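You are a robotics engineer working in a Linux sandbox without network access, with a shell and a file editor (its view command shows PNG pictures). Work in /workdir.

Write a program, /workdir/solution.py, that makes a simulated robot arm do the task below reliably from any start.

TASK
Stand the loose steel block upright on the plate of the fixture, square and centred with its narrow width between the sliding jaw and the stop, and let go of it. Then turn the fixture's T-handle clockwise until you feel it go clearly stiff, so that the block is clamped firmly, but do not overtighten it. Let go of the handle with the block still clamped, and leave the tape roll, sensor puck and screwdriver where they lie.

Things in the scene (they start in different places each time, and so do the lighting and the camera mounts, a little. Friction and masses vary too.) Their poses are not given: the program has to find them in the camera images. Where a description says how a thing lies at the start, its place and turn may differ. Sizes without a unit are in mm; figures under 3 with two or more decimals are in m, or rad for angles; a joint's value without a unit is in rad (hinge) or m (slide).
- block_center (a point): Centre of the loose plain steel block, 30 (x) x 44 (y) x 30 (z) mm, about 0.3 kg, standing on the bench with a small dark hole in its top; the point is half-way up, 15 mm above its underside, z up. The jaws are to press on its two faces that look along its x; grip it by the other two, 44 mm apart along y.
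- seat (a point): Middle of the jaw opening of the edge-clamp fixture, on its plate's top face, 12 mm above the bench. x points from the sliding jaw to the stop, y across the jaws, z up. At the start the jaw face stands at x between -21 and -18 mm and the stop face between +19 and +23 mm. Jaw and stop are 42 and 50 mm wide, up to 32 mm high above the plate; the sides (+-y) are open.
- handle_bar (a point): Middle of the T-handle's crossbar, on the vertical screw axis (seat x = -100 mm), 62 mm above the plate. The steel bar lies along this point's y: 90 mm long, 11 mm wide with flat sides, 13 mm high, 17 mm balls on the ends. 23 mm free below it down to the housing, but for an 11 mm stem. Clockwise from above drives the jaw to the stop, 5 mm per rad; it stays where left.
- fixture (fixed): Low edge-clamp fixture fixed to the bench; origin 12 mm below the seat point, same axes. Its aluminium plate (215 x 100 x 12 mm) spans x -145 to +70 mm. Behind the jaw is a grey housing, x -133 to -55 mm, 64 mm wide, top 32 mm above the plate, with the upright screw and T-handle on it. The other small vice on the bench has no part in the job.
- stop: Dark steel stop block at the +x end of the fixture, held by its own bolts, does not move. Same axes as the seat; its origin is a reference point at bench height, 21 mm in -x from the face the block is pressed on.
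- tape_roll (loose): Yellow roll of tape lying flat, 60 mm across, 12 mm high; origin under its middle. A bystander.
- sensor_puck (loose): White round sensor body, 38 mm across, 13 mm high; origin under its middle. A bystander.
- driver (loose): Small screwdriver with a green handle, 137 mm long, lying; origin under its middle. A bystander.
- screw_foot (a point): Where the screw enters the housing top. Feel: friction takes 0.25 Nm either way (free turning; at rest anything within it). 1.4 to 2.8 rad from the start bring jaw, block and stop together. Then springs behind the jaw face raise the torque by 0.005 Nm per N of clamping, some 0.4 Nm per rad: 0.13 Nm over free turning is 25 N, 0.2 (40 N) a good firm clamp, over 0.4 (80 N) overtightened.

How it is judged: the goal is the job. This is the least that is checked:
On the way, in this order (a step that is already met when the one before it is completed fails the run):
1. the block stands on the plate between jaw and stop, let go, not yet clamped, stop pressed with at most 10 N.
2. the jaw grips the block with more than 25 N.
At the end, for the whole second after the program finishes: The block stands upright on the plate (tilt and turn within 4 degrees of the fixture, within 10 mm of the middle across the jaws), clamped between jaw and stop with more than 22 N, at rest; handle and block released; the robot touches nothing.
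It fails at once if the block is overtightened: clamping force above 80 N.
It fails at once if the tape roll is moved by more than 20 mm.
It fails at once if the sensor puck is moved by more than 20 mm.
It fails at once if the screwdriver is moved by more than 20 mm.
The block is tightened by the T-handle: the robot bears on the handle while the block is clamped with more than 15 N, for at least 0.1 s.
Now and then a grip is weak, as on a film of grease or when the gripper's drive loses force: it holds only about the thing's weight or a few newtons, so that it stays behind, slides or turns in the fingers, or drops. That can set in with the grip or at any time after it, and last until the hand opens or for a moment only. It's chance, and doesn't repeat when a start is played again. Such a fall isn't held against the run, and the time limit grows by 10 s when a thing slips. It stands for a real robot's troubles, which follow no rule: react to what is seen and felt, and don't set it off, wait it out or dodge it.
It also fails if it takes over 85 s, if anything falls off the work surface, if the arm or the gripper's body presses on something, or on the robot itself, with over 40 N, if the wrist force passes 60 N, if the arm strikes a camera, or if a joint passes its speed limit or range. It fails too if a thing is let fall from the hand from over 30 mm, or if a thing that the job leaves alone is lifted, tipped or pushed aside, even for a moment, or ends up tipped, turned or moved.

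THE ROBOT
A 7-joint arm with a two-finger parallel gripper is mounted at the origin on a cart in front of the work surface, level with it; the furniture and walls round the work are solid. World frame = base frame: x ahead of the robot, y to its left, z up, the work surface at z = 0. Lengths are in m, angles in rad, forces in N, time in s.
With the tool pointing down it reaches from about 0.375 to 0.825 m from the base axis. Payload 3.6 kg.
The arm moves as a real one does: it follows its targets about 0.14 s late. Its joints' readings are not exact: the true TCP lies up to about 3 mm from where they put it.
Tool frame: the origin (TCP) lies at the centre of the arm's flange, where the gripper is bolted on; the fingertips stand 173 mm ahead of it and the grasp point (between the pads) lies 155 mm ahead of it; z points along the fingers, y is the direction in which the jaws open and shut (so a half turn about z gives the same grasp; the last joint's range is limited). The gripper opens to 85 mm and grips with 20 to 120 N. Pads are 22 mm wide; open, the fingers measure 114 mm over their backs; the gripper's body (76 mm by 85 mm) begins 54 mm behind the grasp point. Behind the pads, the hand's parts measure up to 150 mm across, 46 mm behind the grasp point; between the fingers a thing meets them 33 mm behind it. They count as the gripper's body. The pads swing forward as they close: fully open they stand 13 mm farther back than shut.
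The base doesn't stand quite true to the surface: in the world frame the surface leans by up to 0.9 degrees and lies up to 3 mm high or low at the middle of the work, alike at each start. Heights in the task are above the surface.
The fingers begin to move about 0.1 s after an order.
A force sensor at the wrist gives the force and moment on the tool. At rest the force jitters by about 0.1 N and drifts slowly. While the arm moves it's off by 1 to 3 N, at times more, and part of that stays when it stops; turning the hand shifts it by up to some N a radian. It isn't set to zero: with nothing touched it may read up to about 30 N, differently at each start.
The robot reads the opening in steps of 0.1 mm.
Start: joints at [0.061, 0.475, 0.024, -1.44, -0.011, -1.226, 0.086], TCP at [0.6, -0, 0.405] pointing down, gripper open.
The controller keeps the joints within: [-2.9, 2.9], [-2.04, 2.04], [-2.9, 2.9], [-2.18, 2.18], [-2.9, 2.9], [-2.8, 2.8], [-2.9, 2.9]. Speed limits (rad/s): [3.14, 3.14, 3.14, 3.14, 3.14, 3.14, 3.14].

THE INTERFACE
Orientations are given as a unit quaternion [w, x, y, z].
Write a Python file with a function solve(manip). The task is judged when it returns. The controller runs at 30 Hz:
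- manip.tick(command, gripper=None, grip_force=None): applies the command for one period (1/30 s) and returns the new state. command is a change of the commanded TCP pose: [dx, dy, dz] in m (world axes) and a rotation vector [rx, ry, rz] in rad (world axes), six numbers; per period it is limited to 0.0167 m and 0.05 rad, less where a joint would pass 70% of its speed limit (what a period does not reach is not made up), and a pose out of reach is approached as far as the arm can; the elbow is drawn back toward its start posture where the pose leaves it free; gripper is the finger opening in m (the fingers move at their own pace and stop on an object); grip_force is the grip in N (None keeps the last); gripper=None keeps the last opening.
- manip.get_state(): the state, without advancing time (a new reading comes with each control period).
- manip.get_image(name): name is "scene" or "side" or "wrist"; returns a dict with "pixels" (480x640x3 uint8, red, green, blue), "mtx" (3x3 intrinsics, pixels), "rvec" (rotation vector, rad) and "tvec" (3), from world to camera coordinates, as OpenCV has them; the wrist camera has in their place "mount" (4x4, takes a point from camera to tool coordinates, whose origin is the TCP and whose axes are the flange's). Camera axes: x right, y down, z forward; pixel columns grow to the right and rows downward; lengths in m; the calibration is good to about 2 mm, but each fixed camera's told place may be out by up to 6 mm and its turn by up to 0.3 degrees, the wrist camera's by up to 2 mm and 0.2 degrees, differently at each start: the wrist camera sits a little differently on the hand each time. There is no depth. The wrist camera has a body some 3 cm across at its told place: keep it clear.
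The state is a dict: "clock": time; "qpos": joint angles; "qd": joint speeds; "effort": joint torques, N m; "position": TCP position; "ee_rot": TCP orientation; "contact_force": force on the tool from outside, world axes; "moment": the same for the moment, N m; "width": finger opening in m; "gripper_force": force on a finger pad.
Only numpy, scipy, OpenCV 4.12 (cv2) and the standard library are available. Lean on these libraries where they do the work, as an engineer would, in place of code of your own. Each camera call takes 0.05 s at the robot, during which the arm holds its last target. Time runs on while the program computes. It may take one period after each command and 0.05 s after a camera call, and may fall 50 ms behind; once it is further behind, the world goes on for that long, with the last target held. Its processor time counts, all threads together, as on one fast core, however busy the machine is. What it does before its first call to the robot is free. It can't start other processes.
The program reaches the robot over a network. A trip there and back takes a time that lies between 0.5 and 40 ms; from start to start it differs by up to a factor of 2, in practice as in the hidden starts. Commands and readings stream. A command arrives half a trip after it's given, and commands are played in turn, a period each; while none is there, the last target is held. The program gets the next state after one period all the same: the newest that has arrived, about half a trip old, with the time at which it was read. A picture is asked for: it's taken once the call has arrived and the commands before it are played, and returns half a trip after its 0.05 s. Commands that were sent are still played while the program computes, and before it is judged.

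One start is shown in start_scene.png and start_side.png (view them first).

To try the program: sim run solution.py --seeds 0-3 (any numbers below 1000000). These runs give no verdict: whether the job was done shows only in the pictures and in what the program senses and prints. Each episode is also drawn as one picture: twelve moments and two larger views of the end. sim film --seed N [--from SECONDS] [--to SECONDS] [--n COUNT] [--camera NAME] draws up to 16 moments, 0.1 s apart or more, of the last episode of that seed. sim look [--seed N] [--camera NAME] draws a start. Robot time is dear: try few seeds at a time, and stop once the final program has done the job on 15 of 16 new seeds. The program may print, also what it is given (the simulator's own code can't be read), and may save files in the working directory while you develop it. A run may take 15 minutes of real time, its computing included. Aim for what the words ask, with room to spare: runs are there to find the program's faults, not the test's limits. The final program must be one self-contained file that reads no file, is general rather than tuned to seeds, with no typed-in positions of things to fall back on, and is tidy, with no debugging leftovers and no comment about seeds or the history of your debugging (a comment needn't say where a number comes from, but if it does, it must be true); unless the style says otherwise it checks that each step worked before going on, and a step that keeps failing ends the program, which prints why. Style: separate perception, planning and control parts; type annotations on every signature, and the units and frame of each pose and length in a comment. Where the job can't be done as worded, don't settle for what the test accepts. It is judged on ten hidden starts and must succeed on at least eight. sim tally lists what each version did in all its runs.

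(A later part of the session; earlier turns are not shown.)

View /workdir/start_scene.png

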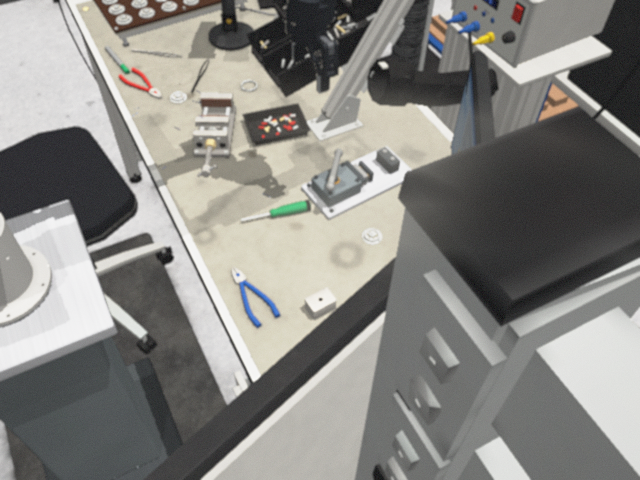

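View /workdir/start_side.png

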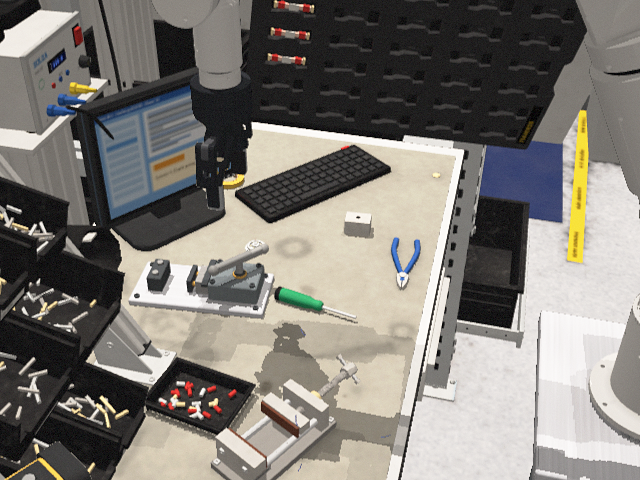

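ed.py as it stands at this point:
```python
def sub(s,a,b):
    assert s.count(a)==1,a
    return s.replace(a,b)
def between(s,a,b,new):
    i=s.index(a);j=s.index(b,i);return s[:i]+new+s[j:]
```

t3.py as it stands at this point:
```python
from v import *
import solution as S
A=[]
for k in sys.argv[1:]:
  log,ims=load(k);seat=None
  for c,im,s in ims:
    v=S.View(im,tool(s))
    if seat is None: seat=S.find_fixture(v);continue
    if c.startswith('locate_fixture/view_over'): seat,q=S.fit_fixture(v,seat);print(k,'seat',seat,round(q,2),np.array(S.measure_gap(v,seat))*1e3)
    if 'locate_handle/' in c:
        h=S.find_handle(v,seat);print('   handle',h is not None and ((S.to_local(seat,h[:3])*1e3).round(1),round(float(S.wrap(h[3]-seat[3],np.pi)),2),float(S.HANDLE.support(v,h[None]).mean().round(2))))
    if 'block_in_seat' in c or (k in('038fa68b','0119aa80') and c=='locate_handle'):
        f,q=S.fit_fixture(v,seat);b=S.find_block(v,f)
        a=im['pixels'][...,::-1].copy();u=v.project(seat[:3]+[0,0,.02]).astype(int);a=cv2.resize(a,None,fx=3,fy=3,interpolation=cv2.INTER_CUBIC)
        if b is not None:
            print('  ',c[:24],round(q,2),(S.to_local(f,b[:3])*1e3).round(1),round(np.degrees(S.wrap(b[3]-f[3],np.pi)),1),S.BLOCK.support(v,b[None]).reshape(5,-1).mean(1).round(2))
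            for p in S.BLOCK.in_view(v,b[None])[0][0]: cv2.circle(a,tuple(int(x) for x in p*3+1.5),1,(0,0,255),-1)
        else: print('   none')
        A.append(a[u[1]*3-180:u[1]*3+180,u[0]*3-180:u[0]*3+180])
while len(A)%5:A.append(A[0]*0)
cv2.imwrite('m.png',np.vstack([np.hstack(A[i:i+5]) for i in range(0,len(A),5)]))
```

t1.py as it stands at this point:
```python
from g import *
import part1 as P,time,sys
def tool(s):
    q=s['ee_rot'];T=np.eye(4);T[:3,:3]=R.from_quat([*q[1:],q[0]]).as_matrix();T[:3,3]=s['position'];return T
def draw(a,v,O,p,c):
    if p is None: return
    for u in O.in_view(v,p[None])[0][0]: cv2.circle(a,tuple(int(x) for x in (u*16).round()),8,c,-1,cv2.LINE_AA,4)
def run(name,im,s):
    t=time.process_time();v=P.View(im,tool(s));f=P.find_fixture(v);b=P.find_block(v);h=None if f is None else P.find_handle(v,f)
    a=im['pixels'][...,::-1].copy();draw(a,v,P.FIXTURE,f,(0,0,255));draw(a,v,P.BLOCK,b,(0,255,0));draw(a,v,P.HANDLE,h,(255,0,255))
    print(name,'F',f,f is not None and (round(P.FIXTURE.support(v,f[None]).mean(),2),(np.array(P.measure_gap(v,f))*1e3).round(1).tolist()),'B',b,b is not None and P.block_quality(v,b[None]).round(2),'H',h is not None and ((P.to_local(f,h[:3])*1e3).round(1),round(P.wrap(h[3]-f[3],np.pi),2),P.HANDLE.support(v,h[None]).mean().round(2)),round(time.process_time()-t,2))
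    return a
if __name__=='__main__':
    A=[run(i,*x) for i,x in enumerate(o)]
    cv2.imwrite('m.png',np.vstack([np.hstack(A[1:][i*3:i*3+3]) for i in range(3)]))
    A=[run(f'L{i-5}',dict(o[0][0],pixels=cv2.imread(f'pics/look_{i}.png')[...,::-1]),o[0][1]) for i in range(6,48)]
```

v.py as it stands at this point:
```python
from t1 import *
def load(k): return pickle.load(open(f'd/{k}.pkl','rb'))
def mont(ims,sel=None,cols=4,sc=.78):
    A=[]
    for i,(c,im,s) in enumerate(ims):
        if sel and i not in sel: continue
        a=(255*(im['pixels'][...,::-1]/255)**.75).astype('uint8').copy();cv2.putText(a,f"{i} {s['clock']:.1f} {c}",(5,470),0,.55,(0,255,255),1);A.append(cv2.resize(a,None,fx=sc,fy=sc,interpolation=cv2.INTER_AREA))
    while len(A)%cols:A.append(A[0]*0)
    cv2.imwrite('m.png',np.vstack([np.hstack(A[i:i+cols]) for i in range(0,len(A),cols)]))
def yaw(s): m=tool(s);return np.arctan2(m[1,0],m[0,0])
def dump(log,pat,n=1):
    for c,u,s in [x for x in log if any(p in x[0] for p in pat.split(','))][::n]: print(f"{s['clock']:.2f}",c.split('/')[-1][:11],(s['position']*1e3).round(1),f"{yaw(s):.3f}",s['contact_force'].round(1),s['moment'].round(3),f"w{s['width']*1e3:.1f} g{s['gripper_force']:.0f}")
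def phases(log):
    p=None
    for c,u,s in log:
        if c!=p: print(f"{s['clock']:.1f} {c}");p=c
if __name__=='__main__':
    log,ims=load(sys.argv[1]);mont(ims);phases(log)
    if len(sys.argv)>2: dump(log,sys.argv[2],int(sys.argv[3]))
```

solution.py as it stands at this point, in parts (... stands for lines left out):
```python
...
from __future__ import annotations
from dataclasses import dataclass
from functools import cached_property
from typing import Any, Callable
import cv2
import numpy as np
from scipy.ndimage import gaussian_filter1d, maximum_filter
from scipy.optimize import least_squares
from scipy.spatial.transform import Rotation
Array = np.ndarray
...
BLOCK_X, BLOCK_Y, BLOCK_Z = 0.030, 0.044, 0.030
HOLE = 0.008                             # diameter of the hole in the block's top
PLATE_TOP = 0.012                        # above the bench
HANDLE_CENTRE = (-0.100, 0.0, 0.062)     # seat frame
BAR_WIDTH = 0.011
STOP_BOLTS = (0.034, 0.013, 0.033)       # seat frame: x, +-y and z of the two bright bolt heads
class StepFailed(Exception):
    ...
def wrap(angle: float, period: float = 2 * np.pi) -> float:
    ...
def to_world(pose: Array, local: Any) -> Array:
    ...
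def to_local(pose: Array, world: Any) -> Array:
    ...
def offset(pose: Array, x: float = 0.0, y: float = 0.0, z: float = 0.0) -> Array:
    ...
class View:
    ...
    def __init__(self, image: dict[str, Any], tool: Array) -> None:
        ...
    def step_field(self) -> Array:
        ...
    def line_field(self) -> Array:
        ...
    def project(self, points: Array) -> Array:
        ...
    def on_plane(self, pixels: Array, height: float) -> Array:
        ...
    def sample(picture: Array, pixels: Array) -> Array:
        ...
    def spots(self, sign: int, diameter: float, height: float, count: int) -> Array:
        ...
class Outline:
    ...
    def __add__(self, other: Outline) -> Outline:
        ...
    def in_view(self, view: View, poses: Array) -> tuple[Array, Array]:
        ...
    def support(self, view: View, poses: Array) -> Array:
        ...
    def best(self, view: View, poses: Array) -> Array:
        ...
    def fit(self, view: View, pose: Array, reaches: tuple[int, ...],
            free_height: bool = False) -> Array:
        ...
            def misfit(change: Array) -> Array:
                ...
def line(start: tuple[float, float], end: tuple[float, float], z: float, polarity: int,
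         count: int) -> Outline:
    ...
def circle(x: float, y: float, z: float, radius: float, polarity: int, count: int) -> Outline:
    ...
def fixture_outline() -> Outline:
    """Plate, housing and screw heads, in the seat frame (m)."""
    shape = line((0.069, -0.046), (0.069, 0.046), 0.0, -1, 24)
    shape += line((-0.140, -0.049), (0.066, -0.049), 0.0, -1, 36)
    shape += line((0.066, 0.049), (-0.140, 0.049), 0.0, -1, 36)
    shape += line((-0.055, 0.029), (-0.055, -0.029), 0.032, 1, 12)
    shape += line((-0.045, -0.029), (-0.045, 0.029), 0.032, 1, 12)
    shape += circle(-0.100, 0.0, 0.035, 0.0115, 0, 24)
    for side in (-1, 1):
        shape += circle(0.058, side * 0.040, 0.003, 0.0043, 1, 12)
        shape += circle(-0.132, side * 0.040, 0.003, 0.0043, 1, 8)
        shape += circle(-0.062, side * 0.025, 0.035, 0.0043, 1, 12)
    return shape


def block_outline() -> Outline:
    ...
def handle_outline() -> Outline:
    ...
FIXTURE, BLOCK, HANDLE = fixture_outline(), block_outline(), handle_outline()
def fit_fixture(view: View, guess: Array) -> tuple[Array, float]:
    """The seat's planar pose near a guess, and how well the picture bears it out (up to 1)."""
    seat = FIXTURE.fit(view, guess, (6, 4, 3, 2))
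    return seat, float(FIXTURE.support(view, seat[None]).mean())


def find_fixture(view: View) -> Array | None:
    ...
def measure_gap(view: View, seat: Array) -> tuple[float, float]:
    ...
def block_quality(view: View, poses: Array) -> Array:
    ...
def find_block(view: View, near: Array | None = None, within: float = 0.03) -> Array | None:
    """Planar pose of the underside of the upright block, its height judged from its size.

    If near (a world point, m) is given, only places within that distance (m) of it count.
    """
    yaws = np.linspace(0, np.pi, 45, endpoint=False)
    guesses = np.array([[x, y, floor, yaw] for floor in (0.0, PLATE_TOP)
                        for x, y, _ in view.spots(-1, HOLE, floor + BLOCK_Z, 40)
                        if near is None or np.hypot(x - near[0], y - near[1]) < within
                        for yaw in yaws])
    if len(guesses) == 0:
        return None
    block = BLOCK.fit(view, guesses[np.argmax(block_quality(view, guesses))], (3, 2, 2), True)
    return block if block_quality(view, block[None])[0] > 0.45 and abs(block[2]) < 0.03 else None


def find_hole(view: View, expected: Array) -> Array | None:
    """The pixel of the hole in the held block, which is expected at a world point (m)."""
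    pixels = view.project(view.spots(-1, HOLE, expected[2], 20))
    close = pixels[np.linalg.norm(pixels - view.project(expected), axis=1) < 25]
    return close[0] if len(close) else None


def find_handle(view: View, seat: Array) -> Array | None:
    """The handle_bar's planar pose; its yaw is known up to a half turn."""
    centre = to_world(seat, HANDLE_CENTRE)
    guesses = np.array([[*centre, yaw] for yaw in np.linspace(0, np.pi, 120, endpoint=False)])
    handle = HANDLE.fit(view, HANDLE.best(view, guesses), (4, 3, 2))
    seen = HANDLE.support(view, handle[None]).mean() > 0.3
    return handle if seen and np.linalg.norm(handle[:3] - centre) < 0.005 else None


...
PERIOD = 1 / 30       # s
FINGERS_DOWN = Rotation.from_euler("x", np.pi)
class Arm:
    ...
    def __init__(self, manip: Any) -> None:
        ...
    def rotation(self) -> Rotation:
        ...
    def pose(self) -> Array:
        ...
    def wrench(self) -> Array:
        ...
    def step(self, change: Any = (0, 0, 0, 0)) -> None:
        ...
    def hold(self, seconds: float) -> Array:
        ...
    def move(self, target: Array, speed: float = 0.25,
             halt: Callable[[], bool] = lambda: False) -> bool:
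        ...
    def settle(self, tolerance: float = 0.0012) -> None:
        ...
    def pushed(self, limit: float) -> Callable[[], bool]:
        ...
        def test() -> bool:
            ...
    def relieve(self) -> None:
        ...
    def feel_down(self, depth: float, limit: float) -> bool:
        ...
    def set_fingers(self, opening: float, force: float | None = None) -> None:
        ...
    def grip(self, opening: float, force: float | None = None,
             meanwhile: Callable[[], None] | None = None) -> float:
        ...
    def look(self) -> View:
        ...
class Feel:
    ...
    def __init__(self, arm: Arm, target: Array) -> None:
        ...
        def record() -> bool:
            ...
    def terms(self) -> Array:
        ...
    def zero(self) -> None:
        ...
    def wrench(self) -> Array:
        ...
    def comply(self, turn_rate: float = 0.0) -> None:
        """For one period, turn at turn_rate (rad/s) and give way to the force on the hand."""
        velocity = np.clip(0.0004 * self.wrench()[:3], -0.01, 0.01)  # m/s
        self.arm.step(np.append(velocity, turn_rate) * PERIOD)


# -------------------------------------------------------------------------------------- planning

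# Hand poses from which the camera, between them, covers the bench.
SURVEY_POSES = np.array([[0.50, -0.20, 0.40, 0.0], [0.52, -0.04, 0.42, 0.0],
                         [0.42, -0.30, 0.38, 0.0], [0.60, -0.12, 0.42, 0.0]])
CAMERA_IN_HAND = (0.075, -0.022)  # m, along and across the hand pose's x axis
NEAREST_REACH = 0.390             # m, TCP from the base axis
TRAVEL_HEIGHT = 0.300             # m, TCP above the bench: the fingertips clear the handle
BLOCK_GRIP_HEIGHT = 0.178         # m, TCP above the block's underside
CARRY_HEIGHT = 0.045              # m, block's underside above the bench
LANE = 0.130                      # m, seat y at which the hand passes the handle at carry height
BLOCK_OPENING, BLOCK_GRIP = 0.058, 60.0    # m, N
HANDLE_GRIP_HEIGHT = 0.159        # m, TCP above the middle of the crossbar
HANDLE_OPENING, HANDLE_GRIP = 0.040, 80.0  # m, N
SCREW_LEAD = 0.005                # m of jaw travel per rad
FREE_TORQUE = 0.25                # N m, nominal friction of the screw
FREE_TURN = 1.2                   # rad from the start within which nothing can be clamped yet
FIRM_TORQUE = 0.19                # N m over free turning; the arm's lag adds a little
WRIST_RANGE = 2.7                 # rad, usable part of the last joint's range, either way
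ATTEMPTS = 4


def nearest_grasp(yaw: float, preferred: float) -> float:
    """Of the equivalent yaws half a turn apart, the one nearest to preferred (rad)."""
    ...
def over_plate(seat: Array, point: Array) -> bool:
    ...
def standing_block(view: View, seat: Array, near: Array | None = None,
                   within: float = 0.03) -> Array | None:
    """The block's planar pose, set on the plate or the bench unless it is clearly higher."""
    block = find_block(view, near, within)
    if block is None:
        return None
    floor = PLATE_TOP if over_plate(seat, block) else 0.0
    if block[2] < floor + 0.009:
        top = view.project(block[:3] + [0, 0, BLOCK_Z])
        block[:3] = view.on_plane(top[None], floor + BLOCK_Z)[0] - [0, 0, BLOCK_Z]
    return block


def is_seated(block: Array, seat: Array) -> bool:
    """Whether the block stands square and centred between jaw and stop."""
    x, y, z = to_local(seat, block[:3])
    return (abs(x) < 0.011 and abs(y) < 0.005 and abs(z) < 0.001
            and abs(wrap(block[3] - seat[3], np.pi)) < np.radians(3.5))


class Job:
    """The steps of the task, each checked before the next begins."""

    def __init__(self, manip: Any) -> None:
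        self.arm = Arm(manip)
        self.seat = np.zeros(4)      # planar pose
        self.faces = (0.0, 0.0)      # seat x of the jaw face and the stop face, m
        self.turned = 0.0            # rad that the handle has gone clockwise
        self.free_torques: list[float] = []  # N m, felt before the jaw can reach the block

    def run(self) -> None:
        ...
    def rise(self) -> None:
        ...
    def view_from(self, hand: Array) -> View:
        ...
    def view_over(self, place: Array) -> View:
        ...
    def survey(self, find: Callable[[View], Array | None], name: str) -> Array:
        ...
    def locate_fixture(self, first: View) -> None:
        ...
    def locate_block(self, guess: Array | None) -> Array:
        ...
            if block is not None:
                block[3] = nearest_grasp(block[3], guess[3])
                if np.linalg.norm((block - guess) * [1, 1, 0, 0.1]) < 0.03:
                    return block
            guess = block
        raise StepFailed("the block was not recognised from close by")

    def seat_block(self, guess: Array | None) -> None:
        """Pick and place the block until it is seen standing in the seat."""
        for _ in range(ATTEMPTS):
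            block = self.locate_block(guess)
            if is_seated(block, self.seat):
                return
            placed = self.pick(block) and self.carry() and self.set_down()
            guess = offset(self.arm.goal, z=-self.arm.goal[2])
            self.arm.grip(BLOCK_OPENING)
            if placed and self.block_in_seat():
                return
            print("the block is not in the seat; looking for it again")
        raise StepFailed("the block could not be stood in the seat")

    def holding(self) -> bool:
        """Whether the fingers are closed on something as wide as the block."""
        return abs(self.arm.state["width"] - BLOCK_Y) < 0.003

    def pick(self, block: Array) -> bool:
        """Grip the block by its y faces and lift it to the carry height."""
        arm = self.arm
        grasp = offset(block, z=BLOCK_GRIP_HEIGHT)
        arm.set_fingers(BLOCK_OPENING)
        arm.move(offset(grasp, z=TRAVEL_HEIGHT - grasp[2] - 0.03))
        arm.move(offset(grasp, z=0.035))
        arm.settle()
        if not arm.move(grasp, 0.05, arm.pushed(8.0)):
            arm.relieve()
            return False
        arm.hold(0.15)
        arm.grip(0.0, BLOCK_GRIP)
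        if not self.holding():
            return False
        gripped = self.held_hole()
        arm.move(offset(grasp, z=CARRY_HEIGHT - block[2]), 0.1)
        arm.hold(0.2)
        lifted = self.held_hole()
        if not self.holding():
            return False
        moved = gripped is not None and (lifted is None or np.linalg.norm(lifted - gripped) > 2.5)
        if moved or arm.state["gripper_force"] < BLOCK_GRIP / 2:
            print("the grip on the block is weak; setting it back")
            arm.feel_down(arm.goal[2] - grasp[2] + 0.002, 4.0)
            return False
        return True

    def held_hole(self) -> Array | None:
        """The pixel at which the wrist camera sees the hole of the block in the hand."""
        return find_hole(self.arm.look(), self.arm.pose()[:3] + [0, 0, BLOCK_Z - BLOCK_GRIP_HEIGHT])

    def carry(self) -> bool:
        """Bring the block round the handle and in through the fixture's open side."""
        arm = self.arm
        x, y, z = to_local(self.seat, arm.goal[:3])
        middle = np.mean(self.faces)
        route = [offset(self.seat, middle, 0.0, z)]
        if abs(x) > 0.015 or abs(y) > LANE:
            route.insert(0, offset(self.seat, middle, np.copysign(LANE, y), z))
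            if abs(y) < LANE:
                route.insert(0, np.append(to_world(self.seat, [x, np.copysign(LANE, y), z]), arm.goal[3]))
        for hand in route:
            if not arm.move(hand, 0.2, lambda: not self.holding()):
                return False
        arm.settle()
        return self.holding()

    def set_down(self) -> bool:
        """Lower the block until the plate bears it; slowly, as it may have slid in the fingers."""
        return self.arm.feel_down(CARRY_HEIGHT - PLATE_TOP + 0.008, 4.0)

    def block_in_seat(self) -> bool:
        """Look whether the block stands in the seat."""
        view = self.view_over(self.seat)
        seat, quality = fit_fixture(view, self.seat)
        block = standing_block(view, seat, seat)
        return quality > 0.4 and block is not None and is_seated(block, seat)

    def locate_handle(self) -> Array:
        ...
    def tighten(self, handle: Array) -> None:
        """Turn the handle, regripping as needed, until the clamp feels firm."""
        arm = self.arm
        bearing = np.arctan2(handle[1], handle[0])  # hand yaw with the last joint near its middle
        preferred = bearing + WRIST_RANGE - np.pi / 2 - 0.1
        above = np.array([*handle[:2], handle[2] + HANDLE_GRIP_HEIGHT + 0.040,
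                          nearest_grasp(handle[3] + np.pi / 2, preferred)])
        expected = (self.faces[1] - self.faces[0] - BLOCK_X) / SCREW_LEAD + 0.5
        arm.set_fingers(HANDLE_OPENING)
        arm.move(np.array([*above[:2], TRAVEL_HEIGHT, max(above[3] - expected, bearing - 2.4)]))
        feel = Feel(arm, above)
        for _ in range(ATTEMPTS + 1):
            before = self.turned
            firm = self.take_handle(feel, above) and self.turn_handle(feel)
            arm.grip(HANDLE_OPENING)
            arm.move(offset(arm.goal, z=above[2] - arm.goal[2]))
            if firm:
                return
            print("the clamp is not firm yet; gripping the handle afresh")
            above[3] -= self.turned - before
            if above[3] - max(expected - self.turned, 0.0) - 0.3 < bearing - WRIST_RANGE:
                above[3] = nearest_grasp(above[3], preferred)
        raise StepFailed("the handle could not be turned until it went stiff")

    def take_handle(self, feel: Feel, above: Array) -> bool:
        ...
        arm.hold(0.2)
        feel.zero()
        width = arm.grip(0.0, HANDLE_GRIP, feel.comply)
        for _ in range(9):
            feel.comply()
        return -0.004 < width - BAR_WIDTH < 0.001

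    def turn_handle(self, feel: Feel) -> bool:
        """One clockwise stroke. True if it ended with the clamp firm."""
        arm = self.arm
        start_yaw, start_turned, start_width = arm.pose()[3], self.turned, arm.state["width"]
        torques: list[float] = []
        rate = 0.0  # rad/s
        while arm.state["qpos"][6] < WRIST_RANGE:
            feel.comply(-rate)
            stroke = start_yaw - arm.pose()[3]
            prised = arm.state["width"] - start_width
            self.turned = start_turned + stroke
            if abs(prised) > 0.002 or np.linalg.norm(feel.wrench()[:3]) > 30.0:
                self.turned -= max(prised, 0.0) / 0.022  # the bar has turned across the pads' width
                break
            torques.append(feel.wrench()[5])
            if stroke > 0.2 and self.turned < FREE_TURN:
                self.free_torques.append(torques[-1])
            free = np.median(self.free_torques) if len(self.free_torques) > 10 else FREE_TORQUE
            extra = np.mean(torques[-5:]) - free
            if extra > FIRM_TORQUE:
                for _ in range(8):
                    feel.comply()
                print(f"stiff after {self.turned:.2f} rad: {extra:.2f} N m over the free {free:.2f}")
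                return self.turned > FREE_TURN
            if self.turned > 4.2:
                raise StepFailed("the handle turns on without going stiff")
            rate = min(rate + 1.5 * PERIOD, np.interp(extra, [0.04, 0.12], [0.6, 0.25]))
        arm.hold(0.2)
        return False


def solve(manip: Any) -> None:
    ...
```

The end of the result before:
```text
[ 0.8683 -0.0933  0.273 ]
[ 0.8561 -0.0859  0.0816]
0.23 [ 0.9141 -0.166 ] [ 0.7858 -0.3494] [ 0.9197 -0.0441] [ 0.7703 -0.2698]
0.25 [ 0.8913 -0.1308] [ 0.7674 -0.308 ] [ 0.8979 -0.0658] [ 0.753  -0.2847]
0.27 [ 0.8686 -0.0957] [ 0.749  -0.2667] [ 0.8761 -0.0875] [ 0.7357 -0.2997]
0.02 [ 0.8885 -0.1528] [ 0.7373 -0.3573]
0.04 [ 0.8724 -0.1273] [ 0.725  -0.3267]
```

```bash
cd /workdir; python3 - <<'E'
from ed import *
s=open('part1.py').read()
s=s.replace("0.0, -1, 24)","0.0, 0, 24)").replace("0.0, -1, 36)","0.0, 0, 36)")
s=between(s,"def find_hole","def find_handle",'''def find_held_hole(view: View, hand: Array, depth: float) -> Array | None:
    """Where the held block's hole appears in the hand pose's frame (m), if depth (m) below it."""
    holes = to_local(hand, view.spots(-1, HOLE, hand[2] - depth, 20))
    close = holes[np.linalg.norm(holes[:, :2], axis=1) < 0.010]
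    return close[0] if len(close) else None


''')
open('part1.py','w').write(s)
s=open('part2.py').read()
s=between(s,"LANE = 0.130","BLOCK_OPENING, BLOCK",'''# Seat x and |y| (m) of the way round the handle and in through the open side. It keeps close to
# the fixture, so that the wrist camera stays out of the furniture behind it.
CLEAR_OF_HANDLE, SIDE_ENTRY = (-0.045, 0.108), (-0.003, 0.046)
''')
s=sub(s,"[0.60, -0.12, 0.42, 0.0]","[0.57, -0.12, 0.42, 0.0]")
s=sub(s,"HANDLE_GRIP_HEIGHT = 0.159","WIDE_OPENING = 0.076              # m, for a block that fell and may lean on something\nHANDLE_GRIP_HEIGHT = 0.159")
s=sub(s,"class Job:",'''def carry_route(seat: Array, hand: Array, target: Array) -> list[Array]:
    """Hand poses, all at the hand's height, that lead round the handle to seat x, y = target (m)."""
    x, y, z = to_local(seat, hand[:3])
    side = np.copysign(1.0, y)
    route = []
    if x < CLEAR_OF_HANDLE[0]:
        lane = side * CLEAR_OF_HANDLE[1]
        if abs(y) < abs(lane):
            route.append(np.append(to_world(seat, [x, lane, z]), hand[3]))
        route.append(offset(seat, CLEAR_OF_HANDLE[0], lane, z))
    if route or abs(y) > SIDE_ENTRY[1]:
        route.append(offset(seat, SIDE_ENTRY[0], side * SIDE_ENTRY[1], z))
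    return [*route, offset(seat, *target, z)]


class Job:''')
s=between(s,"    def seat_block","    def block_in_seat",'''    def seat_block(self, guess: Array | None) -> None:
        """Pick and place the block until it is seen standing in the seat."""
        arm, fell = self.arm, False
        for _ in range(ATTEMPTS):
            block = self.locate_block(guess)
            if is_seated(block, self.seat):
                return
            picked = self.pick(block, fell)
            fell = picked and not self.carry()
            placed = picked and not fell and self.set_down()
            guess = offset(arm.goal, z=-arm.goal[2])
            arm.grip(max(BLOCK_OPENING, arm.state["width"]))
            if placed and self.block_in_seat():
                return
            print("the block fell" if fell else "the block is not in the seat", "- trying again")
        raise StepFailed("the block could not be stood in the seat")

    def empty_handed(self) -> bool:
        """Whether the fingers have closed too far for the block to be between them."""
        return self.arm.state["width"] < BLOCK_Y - 0.006

    def weak_grip(self) -> bool:
        """Whether the pads press on the block far less than ordered."""
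        return self.arm.state["gripper_force"] < BLOCK_GRIP / 2

    def held_hole(self) -> Array | None:
        """Where the hole of the held block appears, in the hand pose's frame (m)."""
        view = self.arm.look()
        return find_held_hole(view, self.arm.pose(), BLOCK_GRIP_HEIGHT - BLOCK_Z)

    def pick(self, block: Array, may_lean: bool) -> bool:
        """Grip the block by its y faces and lift it. If False, the block has been left resting."""
        arm = self.arm
        grasp = offset(block, z=BLOCK_GRIP_HEIGHT)
        if may_lean:  # keep the fingertips above the plate and the flat bystanders
            grasp[2] = max(grasp[2], BLOCK_GRIP_HEIGHT + 0.008)
        arm.set_fingers(WIDE_OPENING if may_lean else BLOCK_OPENING)
        arm.move(offset(grasp, z=TRAVEL_HEIGHT - grasp[2] - 0.03))
        arm.move(offset(grasp, z=0.035))
        arm.settle()
        if not arm.move(grasp, 0.04, arm.pushed(8.0)):
            arm.relieve()
            return False
        arm.hold(0.15)
        if abs(arm.grip(0.0, BLOCK_GRIP) - BLOCK_Y) > 0.003:
            return False
        gripped = self.held_hole()
        arm.move(offset(grasp, z=CARRY_HEIGHT - block[2]), 0.1, self.weak_grip)
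        arm.hold(0.2)
        lifted = self.held_hole()
        if self.empty_handed():
            return False
        slid = gripped is not None and (lifted is None or np.linalg.norm(lifted - gripped) > 0.0018)
        if slid or self.weak_grip() or arm.goal[2] < grasp[2] + CARRY_HEIGHT - block[2] - 0.001:
            arm.feel_down(arm.goal[2] - grasp[2] + 0.002, 4.0)
            return False
        self.aside = 0.0 if lifted is None else lifted[1]
        return True

    def carry(self) -> bool:
        """Bring the block over the middle of the jaw opening. False if it fell on the way."""
        arm = self.arm
        for hand in carry_route(self.seat, arm.goal, np.array([np.mean(self.faces), -self.aside])):
            if not arm.move(hand, 0.18, self.empty_handed):
                return False
        arm.settle()
        return not self.empty_handed()

    def set_down(self) -> bool:
        """Lower the block until the plate bears it; slowly, as it may have slid in the fingers."""
        return self.arm.feel_down(CARRY_HEIGHT, 4.0)

''')
s=sub(s,"        self.turned = 0.0 ","        self.aside = 0.0             # m, y at which the camera sees the block in the hand\n        self.turned = 0.0 ")
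s=between(s,"            if extra > FIRM_TORQUE","            if self.turned > 4.2",'''            if extra > FIRM_TORQUE:
                for _ in range(10):
                    feel.comply()
                    torques.append(feel.wrench()[5])
                self.turned = start_turned + start_yaw - arm.pose()[3]
                extra, rate = np.mean(torques[-5:]) - free, 0.0
                if extra > 0.8 * FIRM_TORQUE:  # it lasts, so it is the springs and not a jolt
                    print(f"stiff after {self.turned:.2f} rad: {extra:.2f} N m over free turning")
                    return self.turned > FREE_TURN
''')
s=sub(s,"FIRM_TORQUE = 0.19 ","FIRM_TORQUE = 0.18 ")
open('part2.py','w').write(s)
E
cat part1.py part2.py > solution.py; cat solution.py wrap.py > dev.py;python3 t3.py 038fa68b 0119aa80 $(awk '/log /{print $2}' last.txt) | grep seat.\\[;  python3 t1.py | sed 's/np.float64//g;s/array//g' | cut -c1-60 | awk '{printf "%s %s | ",$1,$(NF-2)$(NF-1)}'; echo; sim run dev.py --seeds 39,32,3,28 | tee last.txt; python3 t3.py $(awk '/log /{print $2}' last.txt)
```

```text
038fa68b seat [ 0.6299 -0.008   0.012   0.0976] 0.84 [-19.6  22.8]
0119aa80 seat [0.549  0.0152 0.012  0.3327] 0.7 [-20.2  18.8]
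0041cf03 seat [ 0.6941 -0.0255  0.012   0.216 ] 0.76 [-20.6  20.4]
035b7d1d seat [ 0.6455 -0.0796  0.012   0.0695] 0.79 [-20.   20.4]
08395246 seat [ 0.5805 -0.0282  0.012  -0.0543] 0.73 [-18.8  21.4]
01b540ad seat [ 0.6133 -0.001   0.012   0.2792] 0.68 [-19.8  23.8]
0 ((0.89),[-20.2, | 1 ((0.86),[-18.8, | 2 ((0.88),[-20.0, | 3 2.2642][0.96] | 4 ((0.69),[-20.8, | 5 ((0.82),[-19.8, | 6 2.2635][0.96] | 7 ((0.85),[-13.6, | 8 ((0.64),[-18.8, | 9 ((0.81),[-15.2, | L1 HFalse | L2 ((0.8),[-20.4, | L3 ((0.73),[-21.2, | L4 ((0.78),[-20.4, | L5 ((0.72),[-20.8, | L6 ((0.88),[-19.8, | L7 ((0.7),[-20.2, | L8 ((0.84),[-20.8, | L9 ((0.85),[-19.4, | L10 ((0.77),[-20.2, | L11 ((0.82),[-19.6, | L12 ((0.73),[-21.6, | L13 ((0.77),[-19.6, | L14 ((0.69),[-13.0, | L15 ((0.75),[-20.4, | L16 ((0.84),[-19.2, | L17 ((0.9),[-21.4, | L18 ((0.8),[-19.2, | L19 ((0.85),[-20.0, | L20 ((0.76),[-19.6, | L21 ((0.81),[-19.0, | L22 ((0.85),[-19.2, | L23 ((0.8),[-23.4, | L24 ((0.78),[-19.4, | L25 ((0.86),[-23.4, | L26 ((0.76),[-19.8, | L27 ((0.8),[-18.2, | L28 ((0.84),[-21.0, | L29 ((0.77),[-21.6, | L30 ((0.62),[-20.0, | L31 ((0.84),[-19.2, | L32 ((0.79),[-19.4, | L33 ((0.82),[-21.0, | L34 ((0.81),[-21.8, | L35 ((0.81),[-21.8, | L36 ((0.75),[-21.4, | L37 ((0.78),[-21.8, | L38 ((0.75),[-22.2, | L39 ((0.77),[-19.0, | L40 ((0.75),[-20.0, | L41 ((0.82),[-20.2, | L42 ((0.76),[-22.4, | 
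seed 39: ran (38.29 s, 0.5 s of it while the program computed)
  peaks (forces smoothed over 0.04 s; joint_speed as a share of its limit): {'wrist_N': 14.16, 'joint_speed': 0.39}
  printed:
    stiff after 2.76 rad: 0.20 N m over free turning
    done: the block is clamped
    log 08658a58
seed 32: ran (38.42 s, 0.83 s of it while the program computed)
  peaks (forces smoothed over 0.04 s; joint_speed as a share of its limit): {'wrist_N': 12.96, 'joint_speed': 0.39}
  printed:
    stiff after 2.65 rad: 0.21 N m over free turning
    done: the block is clamped
    log 02e6dfc5
seed 3: ran (36.33 s, 0.7 s of it while the program computed)
  peaks (forces smoothed over 0.04 s; joint_speed as a share of its limit): {'wrist_N': 12.91, 'joint_speed': 0.39}
  printed:
    stiff after 2.57 rad: 0.20 N m over free turning
    done: the block is clamped
    log 035b7d1d
seed 28: ran (38.06 s, 0.35 s of it while the program computed)
  peaks (forces smoothed over 0.04 s; joint_speed as a share of its limit): {'wrist_N': 16.69, 'joint_speed': 0.51}
  printed:
    stiff after 2.68 rad: 0.20 N m over free turning
    done: the block is clamped
    log 067a4b17
seed 3 drawn, picture: /workdir/pics/film_12_3.png
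seed 28 drawn, picture: /workdir/pics/film_12_28.png
seed 32 drawn, picture: /workdir/pics/film_12_32.png
seed 39 drawn, picture: /workdir/pics/film_12_39.png
4 run
08658a58 seat [ 0.6874 -0.0958  0.012   0.0407] 0.85 [-20.   22.4]
   seat_block/block_in_seat 0.85 [0.9 1.4 5.4] 0.1 [0.96 0.92 0.96 0.94 0.99]
   handle (array([-100.4,    0.3,   62. ]), -0.54, 0.64)
   block_in_seat/view_over/ 0.72 [7.4 1.3 4. ] 1.7 [0.99 0.91 0.78 0.84 0.99]
02e6dfc5 seat [ 0.7008 -0.0729  0.012  -0.0686] 0.85 [-21.2  20.6]
   seat_block/block_in_seat 0.83 [-0.8  0.7  2.3] -0.6 [0.83 0.82 0.9  0.86 0.99]
   handle (array([-100.3,    0.6,   62. ]), -0.29, 0.68)
   block_in_seat/view_over/ 0.77 [ 5.3  0.9 -1.9] 0.1 [0.88 0.83 1.   0.84 0.99]
035b7d1d seat [ 0.6455 -0.0796  0.012   0.0698] 0.8 [-20.   20.4]
   seat_block/block_in_seat 0.79 [-0.4  1.2  6.5] -0.1 [0.84 0.8  0.82 0.86 0.99]
   handle (array([-100.1,   -0.8,   62. ]), -0.26, 0.64)
   block_in_seat/view_over/ 0.83 [4.7 1.3 4.4] 1.4 [0.98 0.8  0.8  0.73 0.99]
067a4b17 seat [ 0.6848 -0.0878  0.012  -0.0831] 0.85 [-21.   20.6]
   seat_block/block_in_seat 0.82 [-1.3  1.6 -3.5] -0.0 [0.95 0.86 0.97 0.78 0.99]
   handle (array([-99.5,   1.1,  62. ]), -0.22, 0.63)
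   block_in_seat/view_over/ 0.81 [ 5.5  1.6 -4.1] -0.1 [0.93 0.75 1.   0.85 0.99]
```

View /workdir/m.png

```bash
cd /workdir; sim film --seed 39 --from 8 --to 13 --n 9 --camera side; cat > t5.py <<'E'
from v import *
import solution as S
for k in sys.argv[1:]:
    log,ims=load(k);out=[]
    for c,im,s in ims:
        if 'held' in c:
            h=S.find_held_hole(S.View(im,tool(s)),np.r_[s['position'],yaw(s)],.148);out.append(None if h is None else (h[:2]*1e3).round(1).tolist())
    t=[s for c,u,s in log if 'turn_h' in c]
    print(k,out,'q7',t and (round(t[0]['qpos'][6],2),round(t[-1]['qpos'][6],2)),'maxq7',max(abs(s['qpos'][6]) for c,u,s in log).round(2))
E
python3 t5.py $(awk '/log /{print $2}' last.txt) 0041cf03 08395246 01b540ad
```

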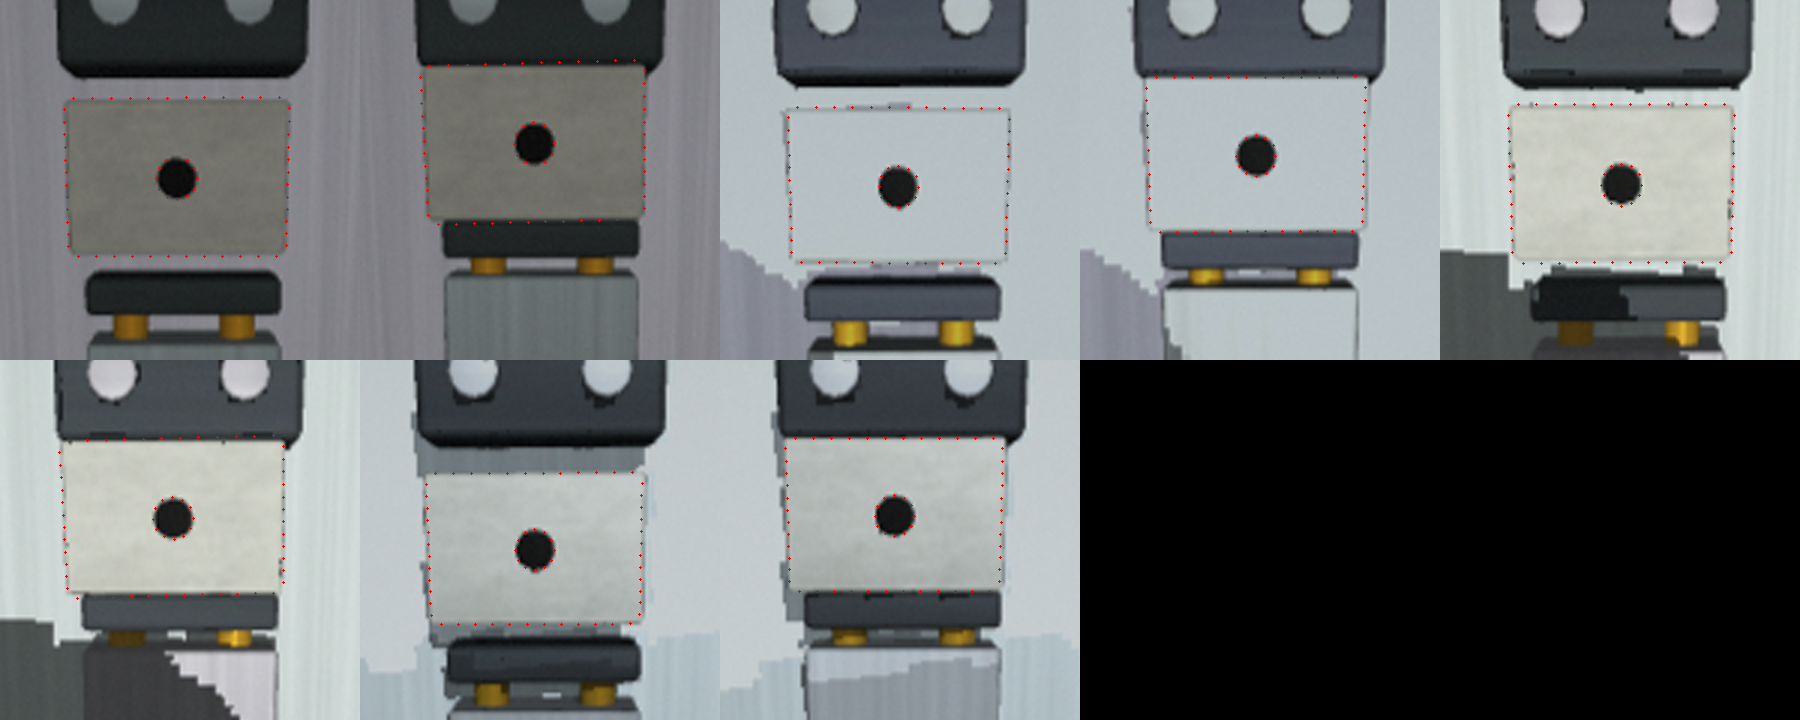

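```text
picture: /workdir/pics/part_0_39.png
08658a58 [[0.1, -0.0], [0.1, 0.2]] q7 (np.float64(-1.09), np.float64(1.41)) maxq7 1.6
02e6dfc5 [[-1.2, 1.6], [-1.2, 1.8]] q7 (np.float64(-1.19), np.float64(1.22)) maxq7 1.42
035b7d1d [[-0.7, 1.2], [-0.8, 1.4]] q7 (np.float64(-1.41), np.float64(0.9)) maxq7 1.41
067a4b17 [[-0.4, 1.4], [-0.3, 1.6]] q7 (np.float64(-1.25), np.float64(1.17)) maxq7 1.63
0041cf03 [[-1.2, 0.9], [-1.2, 1.1]] q7 (np.float64(-1.44), np.float64(0.81)) maxq7 1.44
08395246 [[1.0, 0.8], [0.9, 1.0]] q7 (np.float64(-0.89), np.float64(1.26)) maxq7 1.49
01b540ad [[0.9, 0.4], None, [1.4, 0.5], [1.3, 0.6]] q7 (np.float64(-1.38), np.float64(1.36)) maxq7 1.48
```

```bash
cd /workdir; python3 -c "
from v import *
import solution as S
A=[]
for k in ('08658a58','035b7d1d','08395246'):
    log,ims=load(k);c,im,s=ims[-1];v=S.View(im,tool(s));f=S.find_fixture(v)
    r,cc=np.mgrid[0:800,0:640];g=np.stack([.05-r/1e4,.032-cc/1e4,r*0+.03],-1)
    u=v.project(S.to_world(f,g.reshape(-1,3))).reshape(800,640,2)
    a=cv2.remap(im['pixels'][...,::-1],u.astype('f4'),None,cv2.INTER_CUBIC);a=(255*(a/255)**.7).astype('uint8');a[::50,::4]=(0,0,255);a[::4,::50]=(0,0,255);A.append(a)
cv2.imwrite('m.png',np.hstack(A))"
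```

View /workdir/m.png

View /workdir/pics/part_0_39.png

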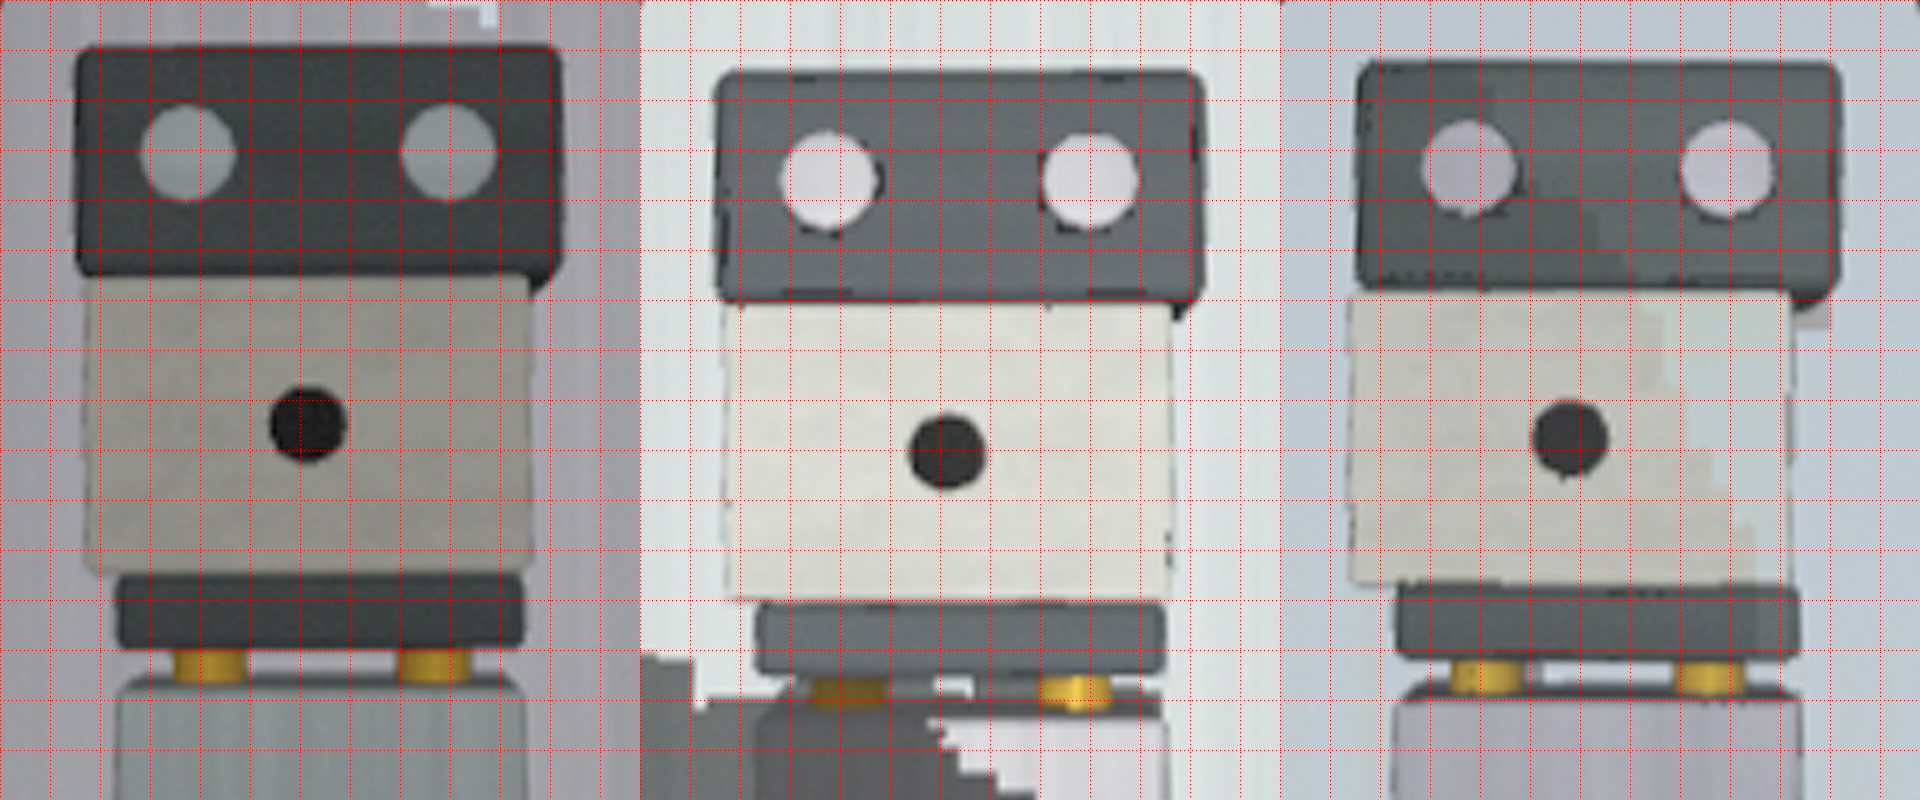

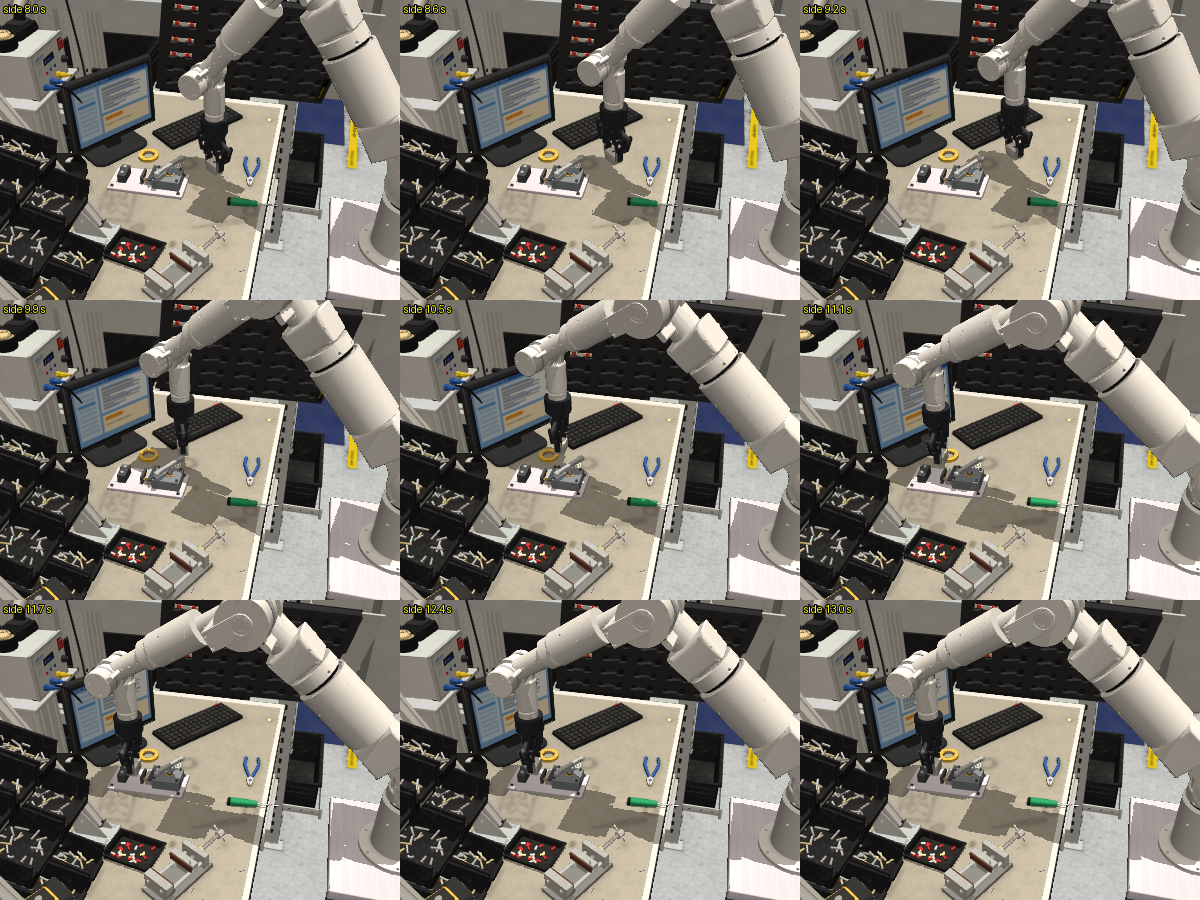

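```bash
cd /workdir; cat > t6.py <<'E'
from v import *
import solution as S
for k in ('08658a58','035b7d1d','08395246','01b540ad','0119aa80'):
  log,ims=load(k)
  for c,im,s in [x for x in ims if 'block_in_seat' in x[0] or x[0]=='locate_handle']:
    v=S.View(im,tool(s));f=S.find_fixture(v);b=S.find_block(v,f)
    print(k,round(np.degrees(S.wrap(b[3]-f[3],np.pi)),1),[[round(float(np.degrees(S.wrap(S.BLOCK.fit(v,np.r_[b[:2],.012,f[3]+d],r,True)[3]-f[3],np.pi))),1) for d in (-.05,0,.05)] for r in ((3,2,2),(4,3,3),(4,4,3,3,3))])
E
python3 t6.py
```

```text
08658a58 0.1 [[-0.0, 0.0, 0.1], [-0.0, 0.0, 0.1], [-0.1, 0.0, 0.0]]
08658a58 1.7 [[-0.1, 0.2, 1.6], [0.3, 0.4, 0.3], [0.5, 0.7, 0.5]]
035b7d1d -0.1 [[-0.1, -0.1, -0.1], [-0.3, -0.4, -0.2], [-0.2, -0.2, -0.3]]
035b7d1d 1.4 [[1.1, 0.6, 1.4], [0.2, 0.1, 0.4], [0.1, 0.0, 0.1]]
08395246 -0.1 [[-0.1, -0.0, -0.0], [-0.2, -0.2, -0.1], [-0.1, -0.1, -0.2]]
08395246 1.0 [[0.9, 0.8, 1.0], [0.6, 0.6, 0.6], [0.6, 0.6, 0.6]]
01b540ad 1.2 [[0.8, 1.1, 1.3], [0.9, 1.1, 1.3], [1.1, 1.2, 1.2]]
01b540ad 0.2 [[-0.4, 1.2, 1.7], [1.0, 1.2, 1.2], [1.2, 1.1, 1.3]]
0119aa80 1.3 [[0.7, 1.6, 1.6], [1.0, 1.5, 1.5], [1.5, 1.5, 1.4]]
```

```bash
cd /workdir; python3 - <<'E'
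from ed import *
s=open('part1.py').read()
s=sub(s,"(3, 2, 2), True","(4, 4, 3, 3), True");s=sub(s,"guesses), (4, 3, 2))","guesses), (4, 3, 3))");s=sub(s,"(6, 4, 3, 2)","(6, 4, 3, 3)")
open('part1.py','w').write(s)
s=open('part2.py').read()
s=sub(s,'''set on the plate or the bench unless it is clearly higher."""''','''set on the plate, or on the bench unless clearly higher."""''')
s=sub(s,"if block[2] < floor + 0.009:","if floor > 0.0 or block[2] < 0.009:")
open('part2.py','w').write(s)
E
cat part1.py part2.py > solution.py; cat solution.py wrap.py > dev.py
cat > inj.py <<'E'
_tick=_M.tick
def _t(s,c,g=None,f=None):
    fr=_sys._getframe(1); job=None; names=[]
    while fr:
        if isinstance(fr.f_locals.get('self'),Job): job=fr.f_locals['self']; names.append(fr.f_code.co_name)
        fr=fr.f_back
    d=s.__dict__
    if 'carry' in names and 'n' not in d and to_local(job.seat,job.arm.state['position'])[1]>DROP_Y: d['n']=0; g=0.047; print('inject drop')
    elif 'n' in d and d['n']<6:
        d['n']+=1
        if d['n']==6: g=0.0
    if 'turn_handle' in names and 'h' not in d and job.turned>SLIP_AT: d['h']=1; g=0.020; print('inject handle')
    st=s.m.tick(c,g,f); s.log.append((s.ctx(),np.array(c),st)); return st
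_M.tick=_t
E
for a in "A -0.19 0.8 6" "B -0.066 2.25 3" "C -0.035 1.6 7"; do set -- $a; (cat dev.py; echo "DROP_Y=$2;SLIP_AT=$3"; cat inj.py) > inj$1.py; sim run inj$1.py --seeds $4; done | tee last.txt
```

```text
seed 6: ran (51.52 s, 0.53 s of it while the program computed)
  peaks (forces smoothed over 0.04 s; joint_speed as a share of its limit): {'wrist_N': 20.63, 'joint_speed': 0.65}
  printed:
    inject drop
    the block fell - trying again
    inject handle
    the clamp is not firm yet; gripping the handle afresh
    stiff after 2.36 rad: 0.17 N m over free turning
    done: the block is clamped
    log 03a5b5e5
seed 6 drawn, picture: /workdir/pics/film_13_6.png
1 run
seed 3: ran (54.35 s, 0.56 s of it while the program computed)
  peaks (forces smoothed over 0.04 s; joint_speed as a share of its limit): {'wrist_N': 25.08, 'joint_speed': 0.39}
  printed:
    inject drop
    the block fell - trying again
    the block is not in the seat - trying again
    inject handle
    the clamp is not firm yet; gripping the handle afresh
    stiff after 2.56 rad: 0.20 N m over free turning
    done: the block is clamped
    log 035b7d1d
seed 3 drawn, picture: /workdir/pics/film_14_3.png
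1 run
seed 7: ran (55.51 s, 0.62 s of it while the program computed)
  peaks (forces smoothed over 0.04 s; joint_speed as a share of its limit): {'wrist_N': 22.37, 'joint_speed': 0.4}
  printed:
    the block is not in the seat - trying again
    inject drop
    the block fell - trying again
    inject handle
    the clamp is not firm yet; gripping the handle afresh
    stiff after 2.72 rad: 0.17 N m over free turning
    done: the block is clamped
    log 01f89e4c
seed 7 drawn, picture: /workdir/pics/film_15_7.png
1 run
```

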